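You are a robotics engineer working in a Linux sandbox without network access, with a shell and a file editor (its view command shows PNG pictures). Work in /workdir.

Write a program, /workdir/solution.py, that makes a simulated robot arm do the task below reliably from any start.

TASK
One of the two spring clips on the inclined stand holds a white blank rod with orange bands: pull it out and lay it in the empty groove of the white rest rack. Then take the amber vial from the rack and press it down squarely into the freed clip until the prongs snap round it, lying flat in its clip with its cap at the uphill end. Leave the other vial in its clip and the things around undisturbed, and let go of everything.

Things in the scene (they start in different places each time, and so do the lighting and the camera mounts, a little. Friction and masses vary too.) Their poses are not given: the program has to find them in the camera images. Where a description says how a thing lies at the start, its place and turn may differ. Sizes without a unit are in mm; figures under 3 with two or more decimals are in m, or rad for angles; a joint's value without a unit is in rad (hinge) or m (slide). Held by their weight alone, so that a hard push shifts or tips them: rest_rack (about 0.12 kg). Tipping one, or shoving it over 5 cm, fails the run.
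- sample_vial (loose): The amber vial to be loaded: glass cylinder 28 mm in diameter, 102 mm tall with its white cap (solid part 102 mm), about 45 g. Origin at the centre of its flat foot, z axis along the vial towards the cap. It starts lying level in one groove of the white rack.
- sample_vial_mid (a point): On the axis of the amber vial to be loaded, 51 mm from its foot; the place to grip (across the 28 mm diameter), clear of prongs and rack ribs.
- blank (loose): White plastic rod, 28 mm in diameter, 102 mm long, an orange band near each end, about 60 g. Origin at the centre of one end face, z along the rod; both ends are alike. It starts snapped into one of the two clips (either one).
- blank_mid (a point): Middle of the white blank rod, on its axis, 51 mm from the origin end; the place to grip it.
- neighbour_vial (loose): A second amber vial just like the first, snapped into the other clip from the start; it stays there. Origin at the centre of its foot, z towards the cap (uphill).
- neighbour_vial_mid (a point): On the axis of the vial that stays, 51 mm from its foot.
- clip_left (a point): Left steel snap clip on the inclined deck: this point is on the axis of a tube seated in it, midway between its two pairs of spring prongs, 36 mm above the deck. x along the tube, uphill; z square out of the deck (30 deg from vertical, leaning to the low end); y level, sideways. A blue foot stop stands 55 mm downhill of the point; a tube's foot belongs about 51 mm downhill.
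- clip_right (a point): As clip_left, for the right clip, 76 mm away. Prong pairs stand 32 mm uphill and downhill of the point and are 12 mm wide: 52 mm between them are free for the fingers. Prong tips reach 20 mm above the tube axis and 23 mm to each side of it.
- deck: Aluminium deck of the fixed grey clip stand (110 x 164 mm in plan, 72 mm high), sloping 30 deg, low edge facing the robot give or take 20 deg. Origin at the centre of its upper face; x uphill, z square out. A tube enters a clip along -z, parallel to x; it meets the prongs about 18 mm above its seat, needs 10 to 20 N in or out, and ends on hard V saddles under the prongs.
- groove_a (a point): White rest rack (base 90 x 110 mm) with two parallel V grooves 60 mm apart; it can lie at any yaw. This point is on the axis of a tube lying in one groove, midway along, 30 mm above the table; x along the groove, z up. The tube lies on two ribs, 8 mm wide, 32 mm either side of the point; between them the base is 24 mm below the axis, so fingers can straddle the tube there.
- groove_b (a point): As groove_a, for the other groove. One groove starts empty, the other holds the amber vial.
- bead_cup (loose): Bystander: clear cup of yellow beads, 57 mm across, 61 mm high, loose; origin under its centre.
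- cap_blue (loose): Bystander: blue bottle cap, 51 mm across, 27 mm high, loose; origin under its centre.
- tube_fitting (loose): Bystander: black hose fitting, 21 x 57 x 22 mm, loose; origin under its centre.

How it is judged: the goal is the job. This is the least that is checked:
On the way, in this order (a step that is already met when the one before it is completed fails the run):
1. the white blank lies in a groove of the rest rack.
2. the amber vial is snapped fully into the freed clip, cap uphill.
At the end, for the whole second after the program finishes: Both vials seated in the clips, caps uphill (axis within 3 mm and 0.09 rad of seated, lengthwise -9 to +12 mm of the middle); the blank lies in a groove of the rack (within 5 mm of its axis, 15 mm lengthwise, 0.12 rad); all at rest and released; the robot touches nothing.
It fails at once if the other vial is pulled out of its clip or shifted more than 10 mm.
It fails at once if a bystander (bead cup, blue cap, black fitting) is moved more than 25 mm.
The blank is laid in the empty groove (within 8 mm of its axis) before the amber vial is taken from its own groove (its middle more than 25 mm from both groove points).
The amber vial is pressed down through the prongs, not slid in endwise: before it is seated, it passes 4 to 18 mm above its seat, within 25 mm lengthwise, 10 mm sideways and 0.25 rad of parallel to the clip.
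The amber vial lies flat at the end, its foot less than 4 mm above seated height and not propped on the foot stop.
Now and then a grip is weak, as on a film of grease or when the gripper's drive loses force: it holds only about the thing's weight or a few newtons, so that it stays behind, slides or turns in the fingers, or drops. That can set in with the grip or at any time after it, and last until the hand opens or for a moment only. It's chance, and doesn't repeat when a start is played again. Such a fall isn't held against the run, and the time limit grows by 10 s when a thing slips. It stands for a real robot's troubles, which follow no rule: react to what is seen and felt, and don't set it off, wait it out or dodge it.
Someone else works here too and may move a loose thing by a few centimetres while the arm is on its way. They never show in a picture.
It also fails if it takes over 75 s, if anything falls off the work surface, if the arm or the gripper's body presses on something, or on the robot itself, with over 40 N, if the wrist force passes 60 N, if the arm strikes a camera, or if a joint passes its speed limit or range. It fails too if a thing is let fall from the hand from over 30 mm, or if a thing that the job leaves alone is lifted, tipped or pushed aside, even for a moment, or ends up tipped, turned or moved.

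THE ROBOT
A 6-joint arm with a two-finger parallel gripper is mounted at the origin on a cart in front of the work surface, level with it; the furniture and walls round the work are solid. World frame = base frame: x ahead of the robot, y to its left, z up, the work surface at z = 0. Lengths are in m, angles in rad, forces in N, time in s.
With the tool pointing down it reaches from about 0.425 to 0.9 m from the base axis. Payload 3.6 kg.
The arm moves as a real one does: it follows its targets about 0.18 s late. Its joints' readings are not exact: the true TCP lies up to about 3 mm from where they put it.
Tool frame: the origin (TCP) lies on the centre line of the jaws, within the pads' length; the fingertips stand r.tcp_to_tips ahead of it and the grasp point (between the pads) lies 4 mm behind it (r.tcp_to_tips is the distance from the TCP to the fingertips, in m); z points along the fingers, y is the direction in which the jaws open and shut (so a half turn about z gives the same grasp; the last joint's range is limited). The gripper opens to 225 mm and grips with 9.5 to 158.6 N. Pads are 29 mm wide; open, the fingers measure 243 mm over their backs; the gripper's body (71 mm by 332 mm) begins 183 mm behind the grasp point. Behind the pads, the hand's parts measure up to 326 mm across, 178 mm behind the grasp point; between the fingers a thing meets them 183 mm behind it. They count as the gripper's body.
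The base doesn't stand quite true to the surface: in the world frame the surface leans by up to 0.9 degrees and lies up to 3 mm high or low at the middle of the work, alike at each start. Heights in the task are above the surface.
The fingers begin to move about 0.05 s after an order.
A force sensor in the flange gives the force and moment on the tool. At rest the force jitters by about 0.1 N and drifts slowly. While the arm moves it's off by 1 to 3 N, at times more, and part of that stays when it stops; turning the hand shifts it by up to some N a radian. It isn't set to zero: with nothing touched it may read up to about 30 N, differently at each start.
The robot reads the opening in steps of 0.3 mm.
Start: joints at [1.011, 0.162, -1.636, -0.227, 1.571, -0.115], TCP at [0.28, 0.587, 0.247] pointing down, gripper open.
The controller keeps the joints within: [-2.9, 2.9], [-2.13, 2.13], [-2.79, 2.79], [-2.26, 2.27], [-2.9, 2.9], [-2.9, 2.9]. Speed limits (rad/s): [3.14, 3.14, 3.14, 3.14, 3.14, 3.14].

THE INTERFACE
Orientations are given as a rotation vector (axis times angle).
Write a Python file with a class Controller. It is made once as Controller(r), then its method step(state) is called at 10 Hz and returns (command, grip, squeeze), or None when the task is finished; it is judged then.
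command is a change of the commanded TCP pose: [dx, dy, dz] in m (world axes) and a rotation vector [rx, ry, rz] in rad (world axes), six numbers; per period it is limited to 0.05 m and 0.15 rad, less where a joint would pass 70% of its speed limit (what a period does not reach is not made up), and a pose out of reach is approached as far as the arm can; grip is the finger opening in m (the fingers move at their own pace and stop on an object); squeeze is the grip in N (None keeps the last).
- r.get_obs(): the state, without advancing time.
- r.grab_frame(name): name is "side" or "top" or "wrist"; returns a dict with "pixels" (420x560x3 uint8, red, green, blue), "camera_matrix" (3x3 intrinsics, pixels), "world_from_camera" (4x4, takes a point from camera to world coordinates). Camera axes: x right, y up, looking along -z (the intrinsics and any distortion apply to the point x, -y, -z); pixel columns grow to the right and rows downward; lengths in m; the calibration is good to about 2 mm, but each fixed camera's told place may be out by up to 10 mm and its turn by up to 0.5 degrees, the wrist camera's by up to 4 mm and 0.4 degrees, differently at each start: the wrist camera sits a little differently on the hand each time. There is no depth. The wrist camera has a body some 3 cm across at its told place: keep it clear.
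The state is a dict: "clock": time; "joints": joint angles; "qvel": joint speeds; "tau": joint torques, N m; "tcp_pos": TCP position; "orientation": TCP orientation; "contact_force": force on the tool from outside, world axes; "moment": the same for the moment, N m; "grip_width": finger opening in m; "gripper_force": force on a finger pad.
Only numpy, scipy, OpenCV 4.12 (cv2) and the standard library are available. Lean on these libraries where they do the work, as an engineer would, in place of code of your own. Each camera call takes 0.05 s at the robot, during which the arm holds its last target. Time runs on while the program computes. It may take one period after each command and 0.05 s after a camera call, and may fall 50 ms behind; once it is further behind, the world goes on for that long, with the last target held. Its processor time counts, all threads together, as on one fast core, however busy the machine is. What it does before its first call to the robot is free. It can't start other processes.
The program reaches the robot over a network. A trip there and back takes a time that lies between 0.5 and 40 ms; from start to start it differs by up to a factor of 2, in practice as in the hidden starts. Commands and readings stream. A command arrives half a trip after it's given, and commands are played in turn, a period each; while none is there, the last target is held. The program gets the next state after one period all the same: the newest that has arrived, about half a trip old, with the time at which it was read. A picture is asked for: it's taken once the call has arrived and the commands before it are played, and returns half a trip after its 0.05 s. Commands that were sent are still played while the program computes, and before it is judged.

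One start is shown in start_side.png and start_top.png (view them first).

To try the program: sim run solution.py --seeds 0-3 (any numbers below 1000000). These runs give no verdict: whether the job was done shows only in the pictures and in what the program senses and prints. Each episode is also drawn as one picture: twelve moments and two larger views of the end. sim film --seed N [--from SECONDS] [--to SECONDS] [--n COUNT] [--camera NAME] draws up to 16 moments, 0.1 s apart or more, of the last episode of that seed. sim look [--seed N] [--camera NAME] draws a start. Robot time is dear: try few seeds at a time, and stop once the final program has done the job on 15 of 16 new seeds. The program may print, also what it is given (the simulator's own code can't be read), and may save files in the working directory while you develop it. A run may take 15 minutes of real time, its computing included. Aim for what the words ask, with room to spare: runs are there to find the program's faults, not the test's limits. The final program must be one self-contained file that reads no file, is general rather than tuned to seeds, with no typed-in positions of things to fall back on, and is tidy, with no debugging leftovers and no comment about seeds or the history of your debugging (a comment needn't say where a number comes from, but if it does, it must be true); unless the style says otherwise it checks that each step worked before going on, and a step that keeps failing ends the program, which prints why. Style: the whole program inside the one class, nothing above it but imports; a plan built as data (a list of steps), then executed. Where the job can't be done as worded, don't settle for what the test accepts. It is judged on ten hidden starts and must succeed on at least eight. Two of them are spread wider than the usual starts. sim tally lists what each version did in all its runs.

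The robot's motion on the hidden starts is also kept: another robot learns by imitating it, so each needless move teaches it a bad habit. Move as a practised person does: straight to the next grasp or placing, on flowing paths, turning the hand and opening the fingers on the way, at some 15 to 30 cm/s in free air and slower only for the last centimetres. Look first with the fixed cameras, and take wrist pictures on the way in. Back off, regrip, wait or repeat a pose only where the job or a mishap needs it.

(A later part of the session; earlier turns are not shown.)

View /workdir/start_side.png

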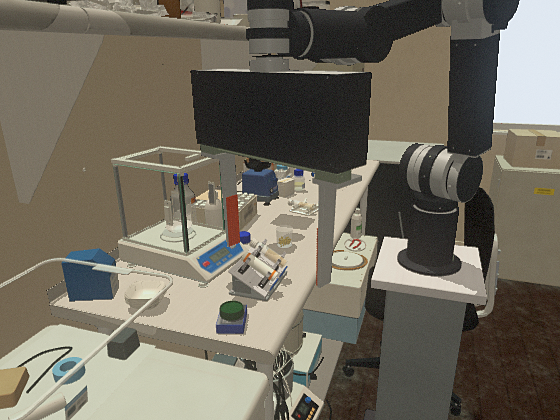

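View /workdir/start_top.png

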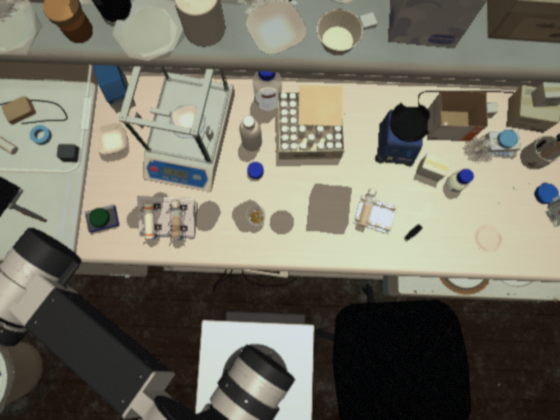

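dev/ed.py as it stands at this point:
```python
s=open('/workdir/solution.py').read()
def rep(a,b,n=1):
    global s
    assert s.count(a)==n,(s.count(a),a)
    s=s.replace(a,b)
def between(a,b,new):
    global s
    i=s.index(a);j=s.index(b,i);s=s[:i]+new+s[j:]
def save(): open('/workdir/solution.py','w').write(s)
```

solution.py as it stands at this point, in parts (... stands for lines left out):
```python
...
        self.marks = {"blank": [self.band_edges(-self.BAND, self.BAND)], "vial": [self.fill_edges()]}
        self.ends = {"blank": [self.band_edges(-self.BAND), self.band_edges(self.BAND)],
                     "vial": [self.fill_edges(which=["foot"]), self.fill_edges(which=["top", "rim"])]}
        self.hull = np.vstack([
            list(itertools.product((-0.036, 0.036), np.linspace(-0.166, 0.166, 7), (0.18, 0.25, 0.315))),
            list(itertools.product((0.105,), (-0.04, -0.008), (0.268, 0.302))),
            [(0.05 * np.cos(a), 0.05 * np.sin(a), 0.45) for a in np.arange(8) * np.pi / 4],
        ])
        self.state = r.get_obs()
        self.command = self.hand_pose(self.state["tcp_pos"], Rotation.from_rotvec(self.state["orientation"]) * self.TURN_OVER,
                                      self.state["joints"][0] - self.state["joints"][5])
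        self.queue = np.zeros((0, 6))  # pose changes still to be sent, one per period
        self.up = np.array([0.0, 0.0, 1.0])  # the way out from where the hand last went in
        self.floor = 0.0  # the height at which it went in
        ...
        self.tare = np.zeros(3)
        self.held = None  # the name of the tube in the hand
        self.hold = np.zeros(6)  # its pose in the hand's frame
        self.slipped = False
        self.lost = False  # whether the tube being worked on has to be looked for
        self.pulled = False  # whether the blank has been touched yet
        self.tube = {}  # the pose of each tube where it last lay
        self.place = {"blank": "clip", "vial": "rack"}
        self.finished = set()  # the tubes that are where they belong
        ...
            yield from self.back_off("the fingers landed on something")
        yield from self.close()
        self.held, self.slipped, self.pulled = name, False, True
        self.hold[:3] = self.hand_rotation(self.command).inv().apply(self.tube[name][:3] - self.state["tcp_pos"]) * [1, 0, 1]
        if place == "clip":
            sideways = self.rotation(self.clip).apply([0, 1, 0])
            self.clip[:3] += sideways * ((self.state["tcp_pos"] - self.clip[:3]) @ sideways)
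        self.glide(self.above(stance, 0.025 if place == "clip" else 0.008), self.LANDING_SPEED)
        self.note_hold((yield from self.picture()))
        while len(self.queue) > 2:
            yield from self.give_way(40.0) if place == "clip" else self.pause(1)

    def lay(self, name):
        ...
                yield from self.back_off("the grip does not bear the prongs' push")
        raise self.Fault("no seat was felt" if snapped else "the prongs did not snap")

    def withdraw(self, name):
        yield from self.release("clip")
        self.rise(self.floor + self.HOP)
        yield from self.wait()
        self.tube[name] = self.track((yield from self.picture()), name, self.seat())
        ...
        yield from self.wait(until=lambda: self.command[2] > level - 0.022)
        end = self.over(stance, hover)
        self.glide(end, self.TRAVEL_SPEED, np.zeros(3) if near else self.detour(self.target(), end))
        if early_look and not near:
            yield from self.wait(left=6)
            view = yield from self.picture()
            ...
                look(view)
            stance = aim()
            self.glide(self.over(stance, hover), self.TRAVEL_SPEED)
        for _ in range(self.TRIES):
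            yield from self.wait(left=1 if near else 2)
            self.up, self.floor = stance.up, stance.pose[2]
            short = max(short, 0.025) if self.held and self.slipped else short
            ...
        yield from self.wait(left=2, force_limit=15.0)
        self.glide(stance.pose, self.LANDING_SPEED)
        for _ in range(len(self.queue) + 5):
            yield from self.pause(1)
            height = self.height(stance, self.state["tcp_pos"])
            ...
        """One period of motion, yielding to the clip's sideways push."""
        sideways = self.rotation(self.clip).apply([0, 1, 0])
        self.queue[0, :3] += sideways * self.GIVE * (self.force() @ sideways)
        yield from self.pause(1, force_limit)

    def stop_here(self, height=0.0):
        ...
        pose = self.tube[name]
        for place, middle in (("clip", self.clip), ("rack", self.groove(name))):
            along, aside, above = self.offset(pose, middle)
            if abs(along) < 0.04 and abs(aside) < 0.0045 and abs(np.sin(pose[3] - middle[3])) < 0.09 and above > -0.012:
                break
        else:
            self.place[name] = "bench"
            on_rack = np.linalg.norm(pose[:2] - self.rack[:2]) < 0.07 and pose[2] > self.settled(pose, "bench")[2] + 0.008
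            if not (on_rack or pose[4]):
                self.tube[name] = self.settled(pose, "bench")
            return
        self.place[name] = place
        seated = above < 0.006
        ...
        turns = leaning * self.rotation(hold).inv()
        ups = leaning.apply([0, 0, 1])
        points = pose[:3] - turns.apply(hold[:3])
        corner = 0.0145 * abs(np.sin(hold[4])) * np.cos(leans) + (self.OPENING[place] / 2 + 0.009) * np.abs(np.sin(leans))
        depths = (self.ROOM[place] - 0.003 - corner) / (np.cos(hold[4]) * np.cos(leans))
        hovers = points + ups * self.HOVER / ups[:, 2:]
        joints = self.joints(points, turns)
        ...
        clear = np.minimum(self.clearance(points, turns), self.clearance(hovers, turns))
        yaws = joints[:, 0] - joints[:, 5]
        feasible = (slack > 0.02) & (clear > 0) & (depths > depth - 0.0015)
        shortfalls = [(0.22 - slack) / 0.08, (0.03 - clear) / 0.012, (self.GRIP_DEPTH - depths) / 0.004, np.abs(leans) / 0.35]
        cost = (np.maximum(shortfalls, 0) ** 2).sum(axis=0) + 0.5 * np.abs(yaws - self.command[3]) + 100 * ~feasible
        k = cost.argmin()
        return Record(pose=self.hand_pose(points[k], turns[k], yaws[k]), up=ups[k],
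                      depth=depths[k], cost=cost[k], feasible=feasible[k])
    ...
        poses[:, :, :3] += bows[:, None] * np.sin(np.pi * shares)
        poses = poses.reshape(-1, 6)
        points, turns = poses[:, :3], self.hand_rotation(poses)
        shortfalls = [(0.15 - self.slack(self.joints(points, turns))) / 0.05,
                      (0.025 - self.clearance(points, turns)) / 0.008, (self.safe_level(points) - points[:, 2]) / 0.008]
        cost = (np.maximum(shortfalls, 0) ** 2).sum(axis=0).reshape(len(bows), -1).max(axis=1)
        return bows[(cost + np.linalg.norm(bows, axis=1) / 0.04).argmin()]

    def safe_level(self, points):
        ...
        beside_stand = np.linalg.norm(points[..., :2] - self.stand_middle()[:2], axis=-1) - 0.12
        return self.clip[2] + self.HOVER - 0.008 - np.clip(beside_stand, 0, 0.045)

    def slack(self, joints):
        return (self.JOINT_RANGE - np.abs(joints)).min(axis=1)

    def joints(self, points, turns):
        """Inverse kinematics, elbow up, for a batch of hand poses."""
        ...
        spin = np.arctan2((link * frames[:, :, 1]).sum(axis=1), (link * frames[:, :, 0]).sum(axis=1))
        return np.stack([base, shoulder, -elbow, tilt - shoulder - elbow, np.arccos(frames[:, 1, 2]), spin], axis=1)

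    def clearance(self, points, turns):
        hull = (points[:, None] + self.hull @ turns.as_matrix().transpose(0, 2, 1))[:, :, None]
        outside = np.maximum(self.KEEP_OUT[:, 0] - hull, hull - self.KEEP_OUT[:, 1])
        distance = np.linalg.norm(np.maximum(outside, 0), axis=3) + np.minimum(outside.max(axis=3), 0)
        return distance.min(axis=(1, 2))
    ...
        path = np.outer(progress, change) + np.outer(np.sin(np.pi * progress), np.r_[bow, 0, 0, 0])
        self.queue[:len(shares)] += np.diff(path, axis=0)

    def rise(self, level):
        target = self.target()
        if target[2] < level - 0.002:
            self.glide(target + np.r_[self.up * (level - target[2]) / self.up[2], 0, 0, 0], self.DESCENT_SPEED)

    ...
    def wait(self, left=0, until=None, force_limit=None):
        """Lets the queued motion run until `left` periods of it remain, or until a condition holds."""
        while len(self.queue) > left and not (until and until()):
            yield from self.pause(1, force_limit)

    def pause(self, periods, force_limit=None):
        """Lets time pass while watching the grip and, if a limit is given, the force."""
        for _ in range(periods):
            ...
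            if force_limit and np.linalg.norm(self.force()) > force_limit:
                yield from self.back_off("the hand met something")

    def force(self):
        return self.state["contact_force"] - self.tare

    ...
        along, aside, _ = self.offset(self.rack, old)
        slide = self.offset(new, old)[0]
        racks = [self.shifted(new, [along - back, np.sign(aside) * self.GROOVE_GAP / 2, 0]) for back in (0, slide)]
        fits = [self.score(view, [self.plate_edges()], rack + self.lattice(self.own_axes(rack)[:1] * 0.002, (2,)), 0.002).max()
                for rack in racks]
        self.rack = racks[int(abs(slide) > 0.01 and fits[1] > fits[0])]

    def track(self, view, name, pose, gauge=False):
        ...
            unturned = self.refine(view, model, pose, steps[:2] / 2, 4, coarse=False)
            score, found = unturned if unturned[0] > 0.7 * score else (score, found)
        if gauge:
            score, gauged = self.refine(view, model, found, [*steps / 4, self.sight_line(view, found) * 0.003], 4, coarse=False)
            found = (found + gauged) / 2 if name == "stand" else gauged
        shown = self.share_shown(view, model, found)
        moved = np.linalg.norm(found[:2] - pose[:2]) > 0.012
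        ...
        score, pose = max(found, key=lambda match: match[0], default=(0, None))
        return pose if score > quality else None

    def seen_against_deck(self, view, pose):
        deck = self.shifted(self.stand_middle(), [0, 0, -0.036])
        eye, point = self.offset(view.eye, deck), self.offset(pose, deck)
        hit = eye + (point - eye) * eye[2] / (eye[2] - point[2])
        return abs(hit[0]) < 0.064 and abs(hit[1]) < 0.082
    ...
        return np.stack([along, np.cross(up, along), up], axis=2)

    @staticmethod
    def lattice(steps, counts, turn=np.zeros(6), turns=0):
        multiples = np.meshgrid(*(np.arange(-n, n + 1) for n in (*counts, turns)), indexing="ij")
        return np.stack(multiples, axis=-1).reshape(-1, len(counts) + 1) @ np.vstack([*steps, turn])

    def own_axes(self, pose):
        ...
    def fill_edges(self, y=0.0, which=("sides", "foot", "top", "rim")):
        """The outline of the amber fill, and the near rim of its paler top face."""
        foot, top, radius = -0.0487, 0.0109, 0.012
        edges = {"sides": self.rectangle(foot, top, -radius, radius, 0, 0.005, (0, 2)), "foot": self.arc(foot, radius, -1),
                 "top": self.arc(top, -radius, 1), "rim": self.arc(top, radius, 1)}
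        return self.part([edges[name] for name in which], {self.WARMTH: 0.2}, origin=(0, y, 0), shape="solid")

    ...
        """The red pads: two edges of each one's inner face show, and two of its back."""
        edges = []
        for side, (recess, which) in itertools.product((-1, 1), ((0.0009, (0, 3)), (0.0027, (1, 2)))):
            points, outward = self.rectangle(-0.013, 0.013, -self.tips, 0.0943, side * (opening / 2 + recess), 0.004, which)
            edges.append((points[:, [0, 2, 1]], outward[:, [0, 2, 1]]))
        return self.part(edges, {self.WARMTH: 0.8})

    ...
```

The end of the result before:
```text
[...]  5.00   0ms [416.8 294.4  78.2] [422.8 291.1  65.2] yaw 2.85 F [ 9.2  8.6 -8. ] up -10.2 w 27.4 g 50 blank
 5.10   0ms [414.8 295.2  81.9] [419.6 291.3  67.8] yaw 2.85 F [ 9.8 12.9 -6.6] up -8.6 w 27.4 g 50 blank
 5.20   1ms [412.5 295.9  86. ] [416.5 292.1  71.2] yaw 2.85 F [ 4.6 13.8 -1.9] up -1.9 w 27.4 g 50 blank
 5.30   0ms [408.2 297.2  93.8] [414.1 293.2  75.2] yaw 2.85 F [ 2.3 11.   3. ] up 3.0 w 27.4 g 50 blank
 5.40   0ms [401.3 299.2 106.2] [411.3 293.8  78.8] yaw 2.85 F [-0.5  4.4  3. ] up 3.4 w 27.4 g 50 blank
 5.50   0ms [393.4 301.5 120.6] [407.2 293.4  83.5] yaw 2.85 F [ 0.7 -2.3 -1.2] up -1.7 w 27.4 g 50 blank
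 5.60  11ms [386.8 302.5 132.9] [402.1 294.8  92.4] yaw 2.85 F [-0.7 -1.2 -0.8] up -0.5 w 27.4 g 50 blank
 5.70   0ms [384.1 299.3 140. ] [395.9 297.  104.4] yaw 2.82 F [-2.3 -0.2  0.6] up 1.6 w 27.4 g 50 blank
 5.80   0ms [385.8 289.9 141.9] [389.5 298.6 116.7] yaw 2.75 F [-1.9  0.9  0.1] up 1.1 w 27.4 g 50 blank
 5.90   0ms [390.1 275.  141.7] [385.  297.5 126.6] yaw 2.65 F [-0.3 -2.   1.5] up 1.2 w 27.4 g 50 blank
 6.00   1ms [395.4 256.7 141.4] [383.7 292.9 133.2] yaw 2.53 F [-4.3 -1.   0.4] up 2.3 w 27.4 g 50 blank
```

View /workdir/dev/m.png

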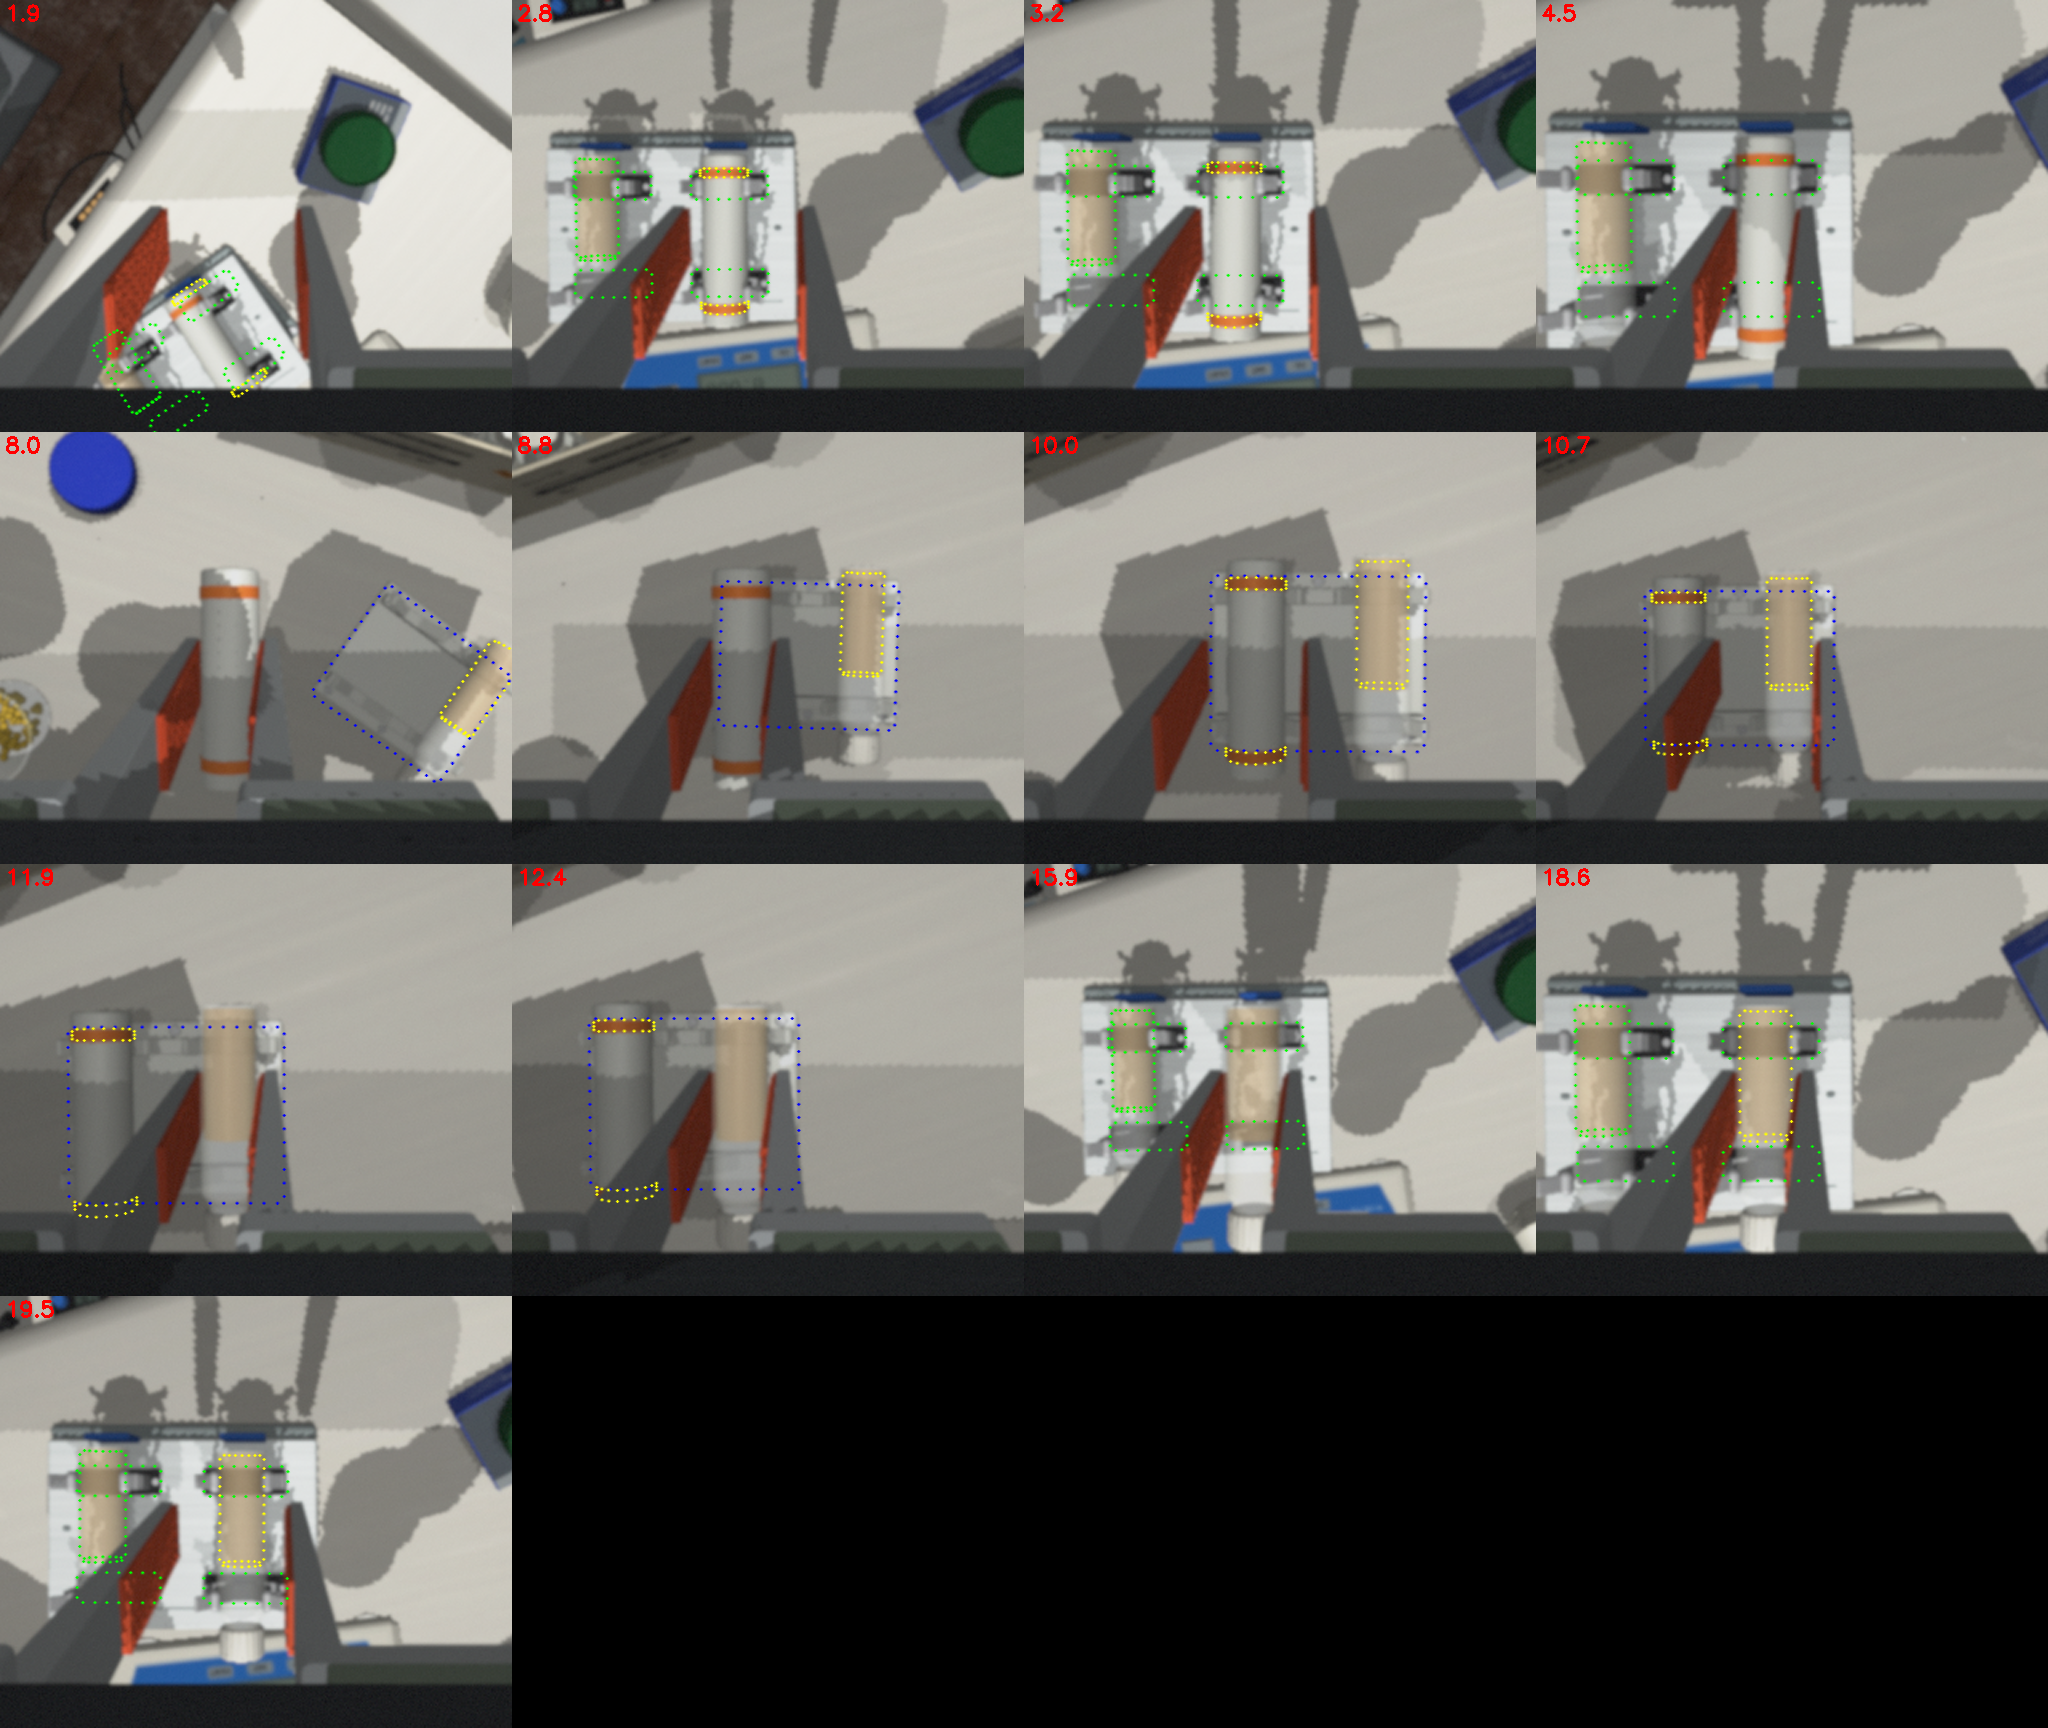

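```bash
cd /workdir/dev && cat > e1.py <<'E'
from ed import rep,between,save
between('''        if early_look and not near:''','''        for _ in range(self.TRIES):
            yield from self.wait(left=1 if near''','''        for left in (6, 3) if early_look and not near else ():
            yield from self.wait(left=left)
            view = yield from self.picture()
            with contextlib.suppress(self.Unseen):
                look(view)
                stance = aim()
                self.glide(self.over(stance, hover), self.TRAVEL_SPEED)
                break
''')
rep('''        self.command = self.hand_pose(self.state["tcp_pos"], Rotation.from_rotvec(self.state["orientation"]) * self.TURN_OVER,
                                      self.state["joints"][0] - self.state["joints"][5])
''','''        turn = Rotation.from_rotvec(self.state["orientation"]) * self.TURN_OVER
        self.command = self.hand_pose(self.state["tcp_pos"], turn, self.state["joints"][0] - self.state["joints"][5])
''')
rep('''        self.slipped = False
        self.lost''','''        self.grasped = self.hold_slide = self.hold_strength = None  # that pose, and how it showed, when it was taken
        self.slipped = False
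        self.lost''')
rep('''        self.tube = {}''','''        self.mount = self.camera_fix = None  # the wrist camera in the hand's frame, and in its told frame
        self.clip = self.rack = None  # the poses of the clip to be freed and of the rack's middle
        self.neighbour_side = self.free_side = None  # +1 or -1: where in y the other vial and the empty groove lie
        self.tube = {}''')
rep('''        self.hull = np.vstack([
''','''        self.hull = np.vstack([  # points on the gripper's body, the wrist camera and the wrist, in the hand's frame
''')
rep('''        self.hold[:3] = self.hand_rotation(self.command).inv().apply(self.tube[name][:3] - self.state["tcp_pos"]) * [1, 0, 1]
''','''        from_tcp = self.tube[name][:3] - self.state["tcp_pos"]
        self.hold[:3] = self.hand_rotation(self.command).inv().apply(from_tcp) * [1, 0, 1]
''')
rep('''            if abs(along) < 0.04 and abs(aside) < 0.0045 and abs(np.sin(pose[3] - middle[3])) < 0.09 and above > -0.012:
''','''            parallel = abs(np.sin(pose[3] - middle[3])) < 0.09
            if parallel and abs(along) < 0.04 and abs(aside) < 0.0045 and above > -0.012:
''')
rep('''            on_rack = np.linalg.norm(pose[:2] - self.rack[:2]) < 0.07 and pose[2] > self.settled(pose, "bench")[2] + 0.008
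            if not (on_rack or pose[4]):
                self.tube[name] = self.settled(pose, "bench")
''','''            lying = self.settled(pose, "bench")
            on_rack = np.linalg.norm(pose[:2] - self.rack[:2]) < 0.07 and pose[2] > lying[2] + 0.008
            on_stand = pose[4] != 0
            self.tube[name] = pose if on_rack or on_stand else lying
''')
rep('''        corner = 0.0145 * abs(np.sin(hold[4])) * np.cos(leans) + (self.OPENING[place] / 2 + 0.009) * np.abs(np.sin(leans))
''','''        half_span = self.OPENING[place] / 2 + 0.009
        corner = 0.0145 * abs(np.sin(hold[4])) * np.cos(leans) + half_span * np.abs(np.sin(leans))
''')
rep('''        shortfalls = [(0.22 - slack) / 0.08, (0.03 - clear) / 0.012, (self.GRIP_DEPTH - depths) / 0.004, np.abs(leans) / 0.35]
''','''        shortfalls = [(0.22 - slack) / 0.08, (0.03 - clear) / 0.012,
                      (self.GRIP_DEPTH - depths) / 0.004, np.abs(leans) / 0.35]
''')
rep('''        shortfalls = [(0.15 - self.slack(self.joints(points, turns))) / 0.05,
                      (0.025 - self.clearance(points, turns)) / 0.008, (self.safe_level(points) - points[:, 2]) / 0.008]
''','''        shortfalls = [(0.15 - self.slack(self.joints(points, turns))) / 0.05,
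                      (0.025 - self.clearance(points, turns)) / 0.008,
                      (self.safe_level(points) - points[:, 2]) / 0.008]
''')
rep('''        fits = [self.score(view, [self.plate_edges()], rack + self.lattice(self.own_axes(rack)[:1] * 0.002, (2,)), 0.002).max()
                for rack in racks]
''','''        nudges = self.lattice(self.own_axes(new)[:1] * 0.002, (2,))
        fits = [self.score(view, [self.plate_edges()], rack + nudges, 0.002).max() for rack in racks]
''')
rep('''            score, gauged = self.refine(view, model, found, [*steps / 4, self.sight_line(view, found) * 0.003], 4, coarse=False)
''','''            steps = [*steps / 4, self.sight_line(view, found) * 0.003]
            score, gauged = self.refine(view, model, found, steps, 4, coarse=False)
''')
rep('''            points, outward = self.rectangle(-0.013, 0.013, -self.tips, 0.0943, side * (opening / 2 + recess), 0.004, which)
''','''            y = side * (opening / 2 + recess)
            points, outward = self.rectangle(-0.013, 0.013, -self.tips, 0.0943, y, 0.004, which)
''')
rep('''        edges = {"sides": self.rectangle(foot, top, -radius, radius, 0, 0.005, (0, 2)), "foot": self.arc(foot, radius, -1),
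                 "top"''','''        edges = {"sides": self.rectangle(foot, top, -radius, radius, 0, 0.005, (0, 2)),
                 "foot": self.arc(foot, radius, -1), "top"''')
rep('''    def withdraw(self, name):
''','''    def withdraw(self, name):
        """Lets go, lifts clear and checks in a picture that the vial lies where it should."""
''')
rep('''    def seen_against_deck(self, view, pose):
''','''    def seen_against_deck(self, view, pose):
        """Whether the line of sight through a point meets the stand's deck."""
''')
rep('''    def clearance(self, points, turns):
''','''    def clearance(self, points, turns):
        """The hand's distance from the furniture, for a batch of poses."""
''')
rep('''    def slack(self, joints):
''','''    def slack(self, joints):
        """The angle left to the nearest joint limit."""
''')
rep('''    def lattice(steps, counts, turn=np.zeros(6), turns=0):
''','''    def lattice(steps, counts, turn=np.zeros(6), turns=0):
        """All pose changes of up to `counts` steps each way, each with up to `turns` turns each way."""
''')
rep('''    def rise(self, level):
''','''    def rise(self, level):
        """Backs out the way the hand went in, up to a height."""
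''')
# pause is only ever one period
between('''    def pause(self''','''    def force(self''','''    def tick(self, force_limit=None):
        """Lets one period pass while watching the grip and, if a limit is given, the force."""
        yield
        if self.held and self.state["grip_width"] < 2 * self.RADIUS - 0.005:
            self.held = None
            raise self.Fault("it slipped out of the fingers")
        if force_limit and np.linalg.norm(self.force()) > force_limit:
            yield from self.back_off("the hand met something")

''')
import ed
ed.s=ed.s.replace("self.pause(1, force_limit)","self.tick(force_limit)").replace("self.pause(1)","self.tick()")
save()
E
python3 e1.py; cd ..; grep -n "pause" solution.py; awk 'length>120{print FILENAME": "FNR": "length": "$0}' solution.py; python3 -m pyflakes solution.py 2>&1 | head; wc -l solution.py; sed -n 1,365p solution.py
```

```text
solution.py: 351: 122:         poses = self.over(stance, self.HOVER) + np.outer([0.05, 0.025, 0.0], self.own_axes(self.rack)[1] * self.free_side)
solution.py: 847: 122:         told = np.linalg.inv(self.matrix(self.command[:3], self.hand_rotation(self.command))) @ frame["world_from_camera"]
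1041 solution.py
import contextlib
import itertools
from types import SimpleNamespace as Record

import cv2
import numpy as np
from scipy.spatial.transform import Rotation


class Controller:
    """Moves the blank from its clip to the rest rack, then snaps the amber vial into that clip.

    A thing's pose is (x, y, z, yaw, pitch, roll), with positive pitch raising its x axis; a tube's
    frame sits at its middle, x towards the cap. The hand's frame is the tool frame turned over, so
    that z runs up the fingers; its pose is (x, y, z, yaw, tilt about world x, tilt about world y).
    Things are found by matching models of their colour edges to the pictures.
    """

    class Fault(Exception):
        """A step did not work."""

    class Unseen(Fault):
        """A picture does not show what it should."""

    # The parts.
    RADIUS = 0.014
    SLOPE = np.radians(30)
    CLIP_GAP, GROOVE_GAP = 0.076, 0.060
    HEIGHT = {"clip": 0.073, "rack": 0.030, "bench": 0.014}  # of a lying tube's middle, above the bench
    BENCH_LEVEL, BENCH_LEAN = -0.0018, -0.0125  # its z at y = 0 and per metre of y, measured
    BENCH_EDGE = 0.33  # its front, in x
    ROOM = {"clip": 0.033, "rack": 0.024, "bench": 0.013}  # for fingertips, below its axis
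    PLAY = {"clip": 0.005, "rack": 0.008}  # for the fingers, lengthwise between prongs or ribs
    FILL_MIDDLE = -0.019  # of the amber fill, along the vial
    BAND = 0.0398  # the blank's bands, either side of its middle
    FOOT_MARGIN = 0.0025  # the vial goes in this far uphill, to miss the foot stop

    # The arm's links and limits, and the furniture that the wide hand has to keep out of.
    SHOULDER, OFFSET, UPPER_ARM, FOREARM, WRIST, TOOL = 0.2799, 0.0748, 0.4294, 0.3445, 0.2409, 0.3798
    JOINT_RANGE = np.array([2.9, 2.13, 2.79, 2.26, 2.9, 2.9])
    KEEP_OUT = np.array([
        [[0.585, 0.135, 0.0], [1.0, 0.25, 0.312]],  # the balance's shield, which stands askew
        [[0.600, 0.25, 0.0], [1.0, 0.36, 0.312]],
        [[0.650, -1.0, 0.0], [1.0, 1.0, 0.195]],  # bottles and boxes at the back of the bench
        [[0.585, -1.0, 0.605], [1.0, 1.0, 1.0]],  # the shelf
    ])
    TURN_OVER = Rotation.from_rotvec([np.pi, 0, 0])

    # Motion and grip.
    PERIOD = 0.1
    TRAVEL_SPEED, DESCENT_SPEED, LANDING_SPEED, PRESS_SPEED, FEEL_SPEED = 0.28, 0.18, 0.05, 0.03, 0.008
    TURN_SPEED = 1.3
    HOVER, HOP = 0.08, 0.05  # heights from which the hand comes down, after a long and a short move
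    OPENING = {"clip": 0.052, "rack": 0.046, "bench": 0.046}
    FIRM, MODERATE, LIGHT = 50.0, 24.0, 9.5  # the softer squeezes cap the force on a hard stop
    GRIP_DEPTH = 0.015  # of a tube's axis behind the fingertips
    GIVE = 1.5e-5  # sideways step per period and newton while a tube is in the prongs
    TRIES = 4

    WARMTH, BRIGHTNESS = 0, 1  # picture channels
    AXES = np.eye(6)
    SLIDES = np.arange(-60, 61) * 0.0005

    def __init__(self, r):
        cv2.setNumThreads(1)
        self.r = r
        self.tips = r.tcp_to_tips
        levels = np.arange(256, dtype=np.float32)  # the cameras compress highlights, and with them the hues
        self.tones = np.minimum(levels, 150) + 112 * np.arctanh(np.maximum(levels - 150, 0) / 112)
        self.marks = {"blank": [self.band_edges(-self.BAND, self.BAND)], "vial": [self.fill_edges()]}
        self.ends = {"blank": [self.band_edges(-self.BAND), self.band_edges(self.BAND)],
                     "vial": [self.fill_edges(which=["foot"]), self.fill_edges(which=["top", "rim"])]}
        self.hull = np.vstack([  # points on the gripper's body, the wrist camera and the wrist, in the hand's frame
            list(itertools.product((-0.036, 0.036), np.linspace(-0.166, 0.166, 7), (0.18, 0.25, 0.315))),
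            list(itertools.product((0.105,), (-0.04, -0.008), (0.268, 0.302))),
            [(0.05 * np.cos(a), 0.05 * np.sin(a), 0.45) for a in np.arange(8) * np.pi / 4],
        ])
        self.state = r.get_obs()
        turn = Rotation.from_rotvec(self.state["orientation"]) * self.TURN_OVER
        self.command = self.hand_pose(self.state["tcp_pos"], turn, self.state["joints"][0] - self.state["joints"][5])
        self.queue = np.zeros((0, 6))  # pose changes still to be sent, one per period
        self.up = np.array([0.0, 0.0, 1.0])  # the way out from where the hand last went in
        self.floor = 0.0  # the height at which it went in
        self.grip, self.squeeze = self.state["grip_width"], self.FIRM
        self.forces = []
        self.tare = np.zeros(3)
        self.held = None  # the name of the tube in the hand
        self.hold = np.zeros(6)  # its pose in the hand's frame
        self.grasped = self.hold_slide = self.hold_strength = None  # that pose, and how it showed, when it was taken
        self.slipped = False
        self.lost = False  # whether the tube being worked on has to be looked for
        self.pulled = False  # whether the blank has been touched yet
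        self.mount = self.camera_fix = None  # the wrist camera in the hand's frame, and in its told frame
        self.clip = self.rack = None  # the poses of the clip to be freed and of the rack's middle
        self.neighbour_side = self.free_side = None  # +1 or -1: where in y the other vial and the empty groove lie
        self.tube = {}  # the pose of each tube where it last lay
        self.place = {"blank": "clip", "vial": "rack"}
        self.finished = set()  # the tubes that are where they belong
        self.script = self.execute(self.build_plan())

    # ------------------------------------------------------------------ the plan

    def build_plan(self):
        """The steps: what each does, the steps that mend its failure, and where to take up again."""
        def step(name, action, tube=None, mend=(), resume=None):
            return Record(name=name, action=action, tube=tube, mend=list(mend), resume=resume)

        def handle(name, action, tube):
            mend = [step(f"put the {tube} down", self.put_down, tube), step(f"find the {tube}", self.find, tube)]
            return step(name, action, tube, mend, f"grasp the {tube}")

        return [
            step("survey the bench", self.survey),
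            handle("grasp the blank", self.grasp, "blank"),
            handle("lay the blank in the rack", self.lay, "blank"),
            handle("grasp the vial", self.grasp, "vial"),
            handle("press the vial into the clip", self.press, "vial"),
            handle("leave the vial seated", self.withdraw, "vial"),
        ]

    def execute(self, plan):
        names = [step.name for step in plan]
        failures = {}
        todo = list(plan)
        while todo:
            step = todo.pop(0)
            if step.tube in self.finished:
                continue
            try:
                yield from step.action(step.tube) if step.tube else step.action()
            except self.Fault as fault:
                self.brake()
                self.lost = True
                failures[step.name] = failures.get(step.name, 0) + 1
                print(f"{self.state['clock']:.1f} s: could not {step.name}: {fault}")
                if failures[step.name] >= self.TRIES:
                    print(f"Giving up: failed {self.TRIES} times to {step.name}.")
                    return
                todo = step.mend + plan[names.index(step.resume):] if step.resume else [step] + todo
        print("Done: the blank lies in the rack and the vial is seated in the clip.")

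    def step(self, state):
        self.state = state
        self.forces = self.forces[-2:] + [state["contact_force"]]
        try:
            next(self.script)
        except StopIteration:
            return None
        return self.next_command(), self.grip, self.squeeze

    # ------------------------------------------------------------------ the steps

    def survey(self):
        """Finds the stand and the rack from above, and the wrist camera's true place on the hand."""
        self.calibrate()
        top = self.view(self.r.grab_frame("top"))
        self.find_stand(top)
        self.find_rack(top)
        self.choose_hold("vial")
        yield

    def grasp(self, name):
        """Takes hold of a tube and, if it is in the clip, pulls it out of the prongs."""
        place = self.place[name]
        self.choose_hold(name)
        self.grip = self.OPENING[place]
        stance = yield from self.approach(lambda: self.stance(self.grip_point(name), place),
                                          lambda view: self.sight(view, name))
        yield from self.land(stance)
        if self.force() @ stance.up > 6.0:
            yield from self.back_off("the fingers landed on something")
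        yield from self.close()
        self.held, self.slipped, self.pulled = name, False, True
        from_tcp = self.tube[name][:3] - self.state["tcp_pos"]
        self.hold[:3] = self.hand_rotation(self.command).inv().apply(from_tcp) * [1, 0, 1]
        if place == "clip":
            sideways = self.rotation(self.clip).apply([0, 1, 0])
            self.clip[:3] += sideways * ((self.state["tcp_pos"] - self.clip[:3]) @ sideways)
        self.glide(self.above(stance, 0.025 if place == "clip" else 0.008), self.LANDING_SPEED)
        self.note_hold((yield from self.picture()))
        while len(self.queue) > 2:
            yield from self.give_way(40.0) if place == "clip" else self.tick()

    def lay(self, name):
        """Lays the held tube in its groove and checks that it lies true."""
        def look(view):
            self.check_hold(view)
            self.sight_rack(view)

        def resting():
            return self.leave_room(self.groove(name), self.groove(name), "rack")

        stance = yield from self.approach(lambda: self.stance(resting(), "rack"), look)
        yield from self.land(stance)
        self.tube[name] = resting()
        yield from self.release("rack")
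        self.place[name] = "bench"
        self.rise(self.floor + self.HOP)
        yield from self.wait(left=3)
        view = yield from self.picture()
        self.sight_rack(view, needed=False)
        self.tube[name] = self.track(view, name, self.tube[name], gauge=name == "blank")
        self.judge_place(name)
        if self.place[name] != "rack" or name == "blank" and name not in self.finished:
            raise self.Fault("it does not lie true in the groove")
        self.lost = False

    def press(self, name):
        """Presses the vial through the prongs until it is felt to rest on the saddles."""
        def look(view):
            self.check_hold(view)
            if self.slipped:
                raise self.Fault("it has shifted in the fingers")
            if self.squeeze == self.FIRM and self.state["gripper_force"] < self.LIGHT:
                raise self.Fault("the grip has lost its force")

        seat = self.leave_room(self.seat(), self.clip, "clip")
        if not 0 < self.offset(seat, self.clip)[0] < 0.008:
            raise self.Fault("it is held too far from its middle")
        self.rise(self.floor + self.HOVER)
        yield from self.wait(left=4)
        look((yield from self.picture()))
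        stance = yield from self.approach(lambda: self.stance(seat, "clip"), look, short=0.03, early_look=False)
        yield from self.wait(left=1, force_limit=15.0)
        self.tube[name] = seat
        try:
            yield from self.snap_in(stance)
            look((yield from self.picture()))
        except self.Fault:
            self.squeeze = self.FIRM  # a vial let go on the prongs' tips would slide off the stand
            raise

    def snap_in(self, stance):
        """The push rises as the prongs part, falls away as they close, and rises again on the saddles.

        The squeeze is eased only once the grip has borne the prongs' push.
        """
        self.glide(self.above(stance, 0.001), self.PRESS_SPEED)
        idle, peak, snapped, feeling = [self.force() @ self.up], 0.0, False, False
        while len(self.queue):
            yield from self.give_way(35.0)
            height = self.height(stance, self.state["tcp_pos"])
            if height > 0.025:
                idle.append(self.force() @ self.up)
            push = self.force() @ self.up - np.median(idle)
            peak = max(peak, push)
            if snapped:
                if push > 5.0 and height < 0.006:
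                    return self.stop_here()
                if not feeling and len(self.queue) <= 1:
                    feeling = True
                    self.glide(self.above(stance, -0.006), self.FEEL_SPEED)
            elif peak > 5.0:
                snapped = height < 0.014 and push < 0.55 * peak
                self.squeeze = self.LIGHT if snapped else self.MODERATE
            elif height < 0.009:
                yield from self.back_off("the grip does not bear the prongs' push")
        raise self.Fault("no seat was felt" if snapped else "the prongs did not snap")

    def withdraw(self, name):
        """Lets go, lifts clear and checks in a picture that the vial lies where it should."""
        yield from self.release("clip")
        self.rise(self.floor + self.HOP)
        yield from self.wait()
        self.tube[name] = self.track((yield from self.picture()), name, self.seat())
        self.judge_place(name)
        if name not in self.finished:
            raise self.Fault("it does not lie flat in the clip")

    def put_down(self, name):
        """Lays a tube that is still in the hand in the rack, where it can be taken afresh."""
        if self.held:
            yield from self.lay(name)

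    def find(self, name):
        """Looks for a tube that was left behind or dropped, until it is seen lying still."""
        if not self.lost:
            return
        yield from self.release("bench")
        self.rise(self.floor + self.HOP)
        vantages = [self.stand_middle(), (self.stand_middle() + self.rack) / 2, self.rack]
        vantages = [self.command] + sorted(vantages, key=lambda pose: abs(pose[1] - self.command[1]))
        last = None
        for _ in range(20):
            yield from self.wait()
            view = yield from self.picture()
            pose = self.search(view, name)
            if pose is None:
                if not vantages:
                    break
                yield from self.hover_over(vantages.pop(0))
            elif last is not None and np.linalg.norm(pose[:2] - last[:2]) < 0.002:
                self.tube[name], self.place[name] = pose, "bench"
                self.sight_rack(view, needed=False)
                self.judge_place(name)
                return
            last = pose
        raise self.Fault("it is nowhere to be seen at rest")

    # ------------------------------------------------------------------ handling

    def approach(self, aim, look, short=0.008, early_look=True):
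        """Rises, crosses over and starts down in one sweep, steered by wrist pictures on the way.

        aim() gives the stance to go to and look(view) updates what aim() relies on. Returns the
        stance with the hand still on its way to a point `short` above it.
        """
        stance = aim()
        away = stance.pose - self.target()
        near = np.hypot(*away[:2]) < 0.09 and abs(away[3]) < 0.3
        level = self.floor + self.HOP if near else max(self.floor + self.HOVER, self.safe_level(self.target()))
        hover = self.HOP if near else max(self.HOVER, self.safe_level(stance.pose) - stance.pose[2])
        self.rise(level)
        yield from self.wait(until=lambda: self.command[2] > level - 0.022)
        end = self.over(stance, hover)
        self.glide(end, self.TRAVEL_SPEED, np.zeros(3) if near else self.detour(self.target(), end))
        for left in (6, 3) if early_look and not near else ():
            yield from self.wait(left=left)
            view = yield from self.picture()
            with contextlib.suppress(self.Unseen):
                look(view)
                stance = aim()
                self.glide(self.over(stance, hover), self.TRAVEL_SPEED)
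                break
        for _ in range(self.TRIES):
            yield from self.wait(left=1 if near else 2)
            self.up, self.floor = stance.up, stance.pose[2]
            short = max(short, 0.025) if self.held and self.slipped else short
            self.glide(self.above(stance, short), self.DESCENT_SPEED)
            yield from self.wait(until=lambda: self.height(stance, self.command) < (0.045 if near else 0.065))
            view = yield from self.picture()
            self.tare = np.mean(self.forces, axis=0)
            before = stance
            try:
                look(view)
            except self.Unseen:
                before = None
                yield from self.step_aside(stance)
                look((yield from self.picture()))
            stance = aim()
            if before and np.all(np.abs(stance.pose - before.pose) < [0.006, 0.006, 0.006, 0.1, 0.1, 0.1]):
                self.glide(self.above(stance, short), self.DESCENT_SPEED)
                return stance
            self.brake()
            self.glide(self.over(stance, self.HOP), self.TRAVEL_SPEED)
        raise self.Fault("its place keeps changing")

    def step_aside(self, stance):
        """Backs up and to one side, to see what the fingers hide."""
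        self.brake()
        poses = self.over(stance, self.HOVER) + np.outer([0.05, 0.025, 0.0], self.own_axes(self.rack)[1] * self.free_side)
        turns = self.hand_rotation(poses)
        free = (self.clearance(poses[:, :3], turns) > 0.005) & (self.slack(self.joints(poses[:, :3], turns)) > 0.02)
        self.glide(poses[free.argmax() if free.any() else -1], self.DESCENT_SPEED)
        yield from self.wait()

    def land(self, stance):
        """Covers the last of the way slowly, until the hand is all but there or feels a touch."""
        yield from self.wait(left=2, force_limit=15.0)
        self.glide(stance.pose, self.LANDING_SPEED)
        for _ in range(len(self.queue) + 5):
            yield from self.tick()
            height = self.height(stance, self.state["tcp_pos"])
            if self.held and height < 0.025:
                self.squeeze = self.LIGHT
```

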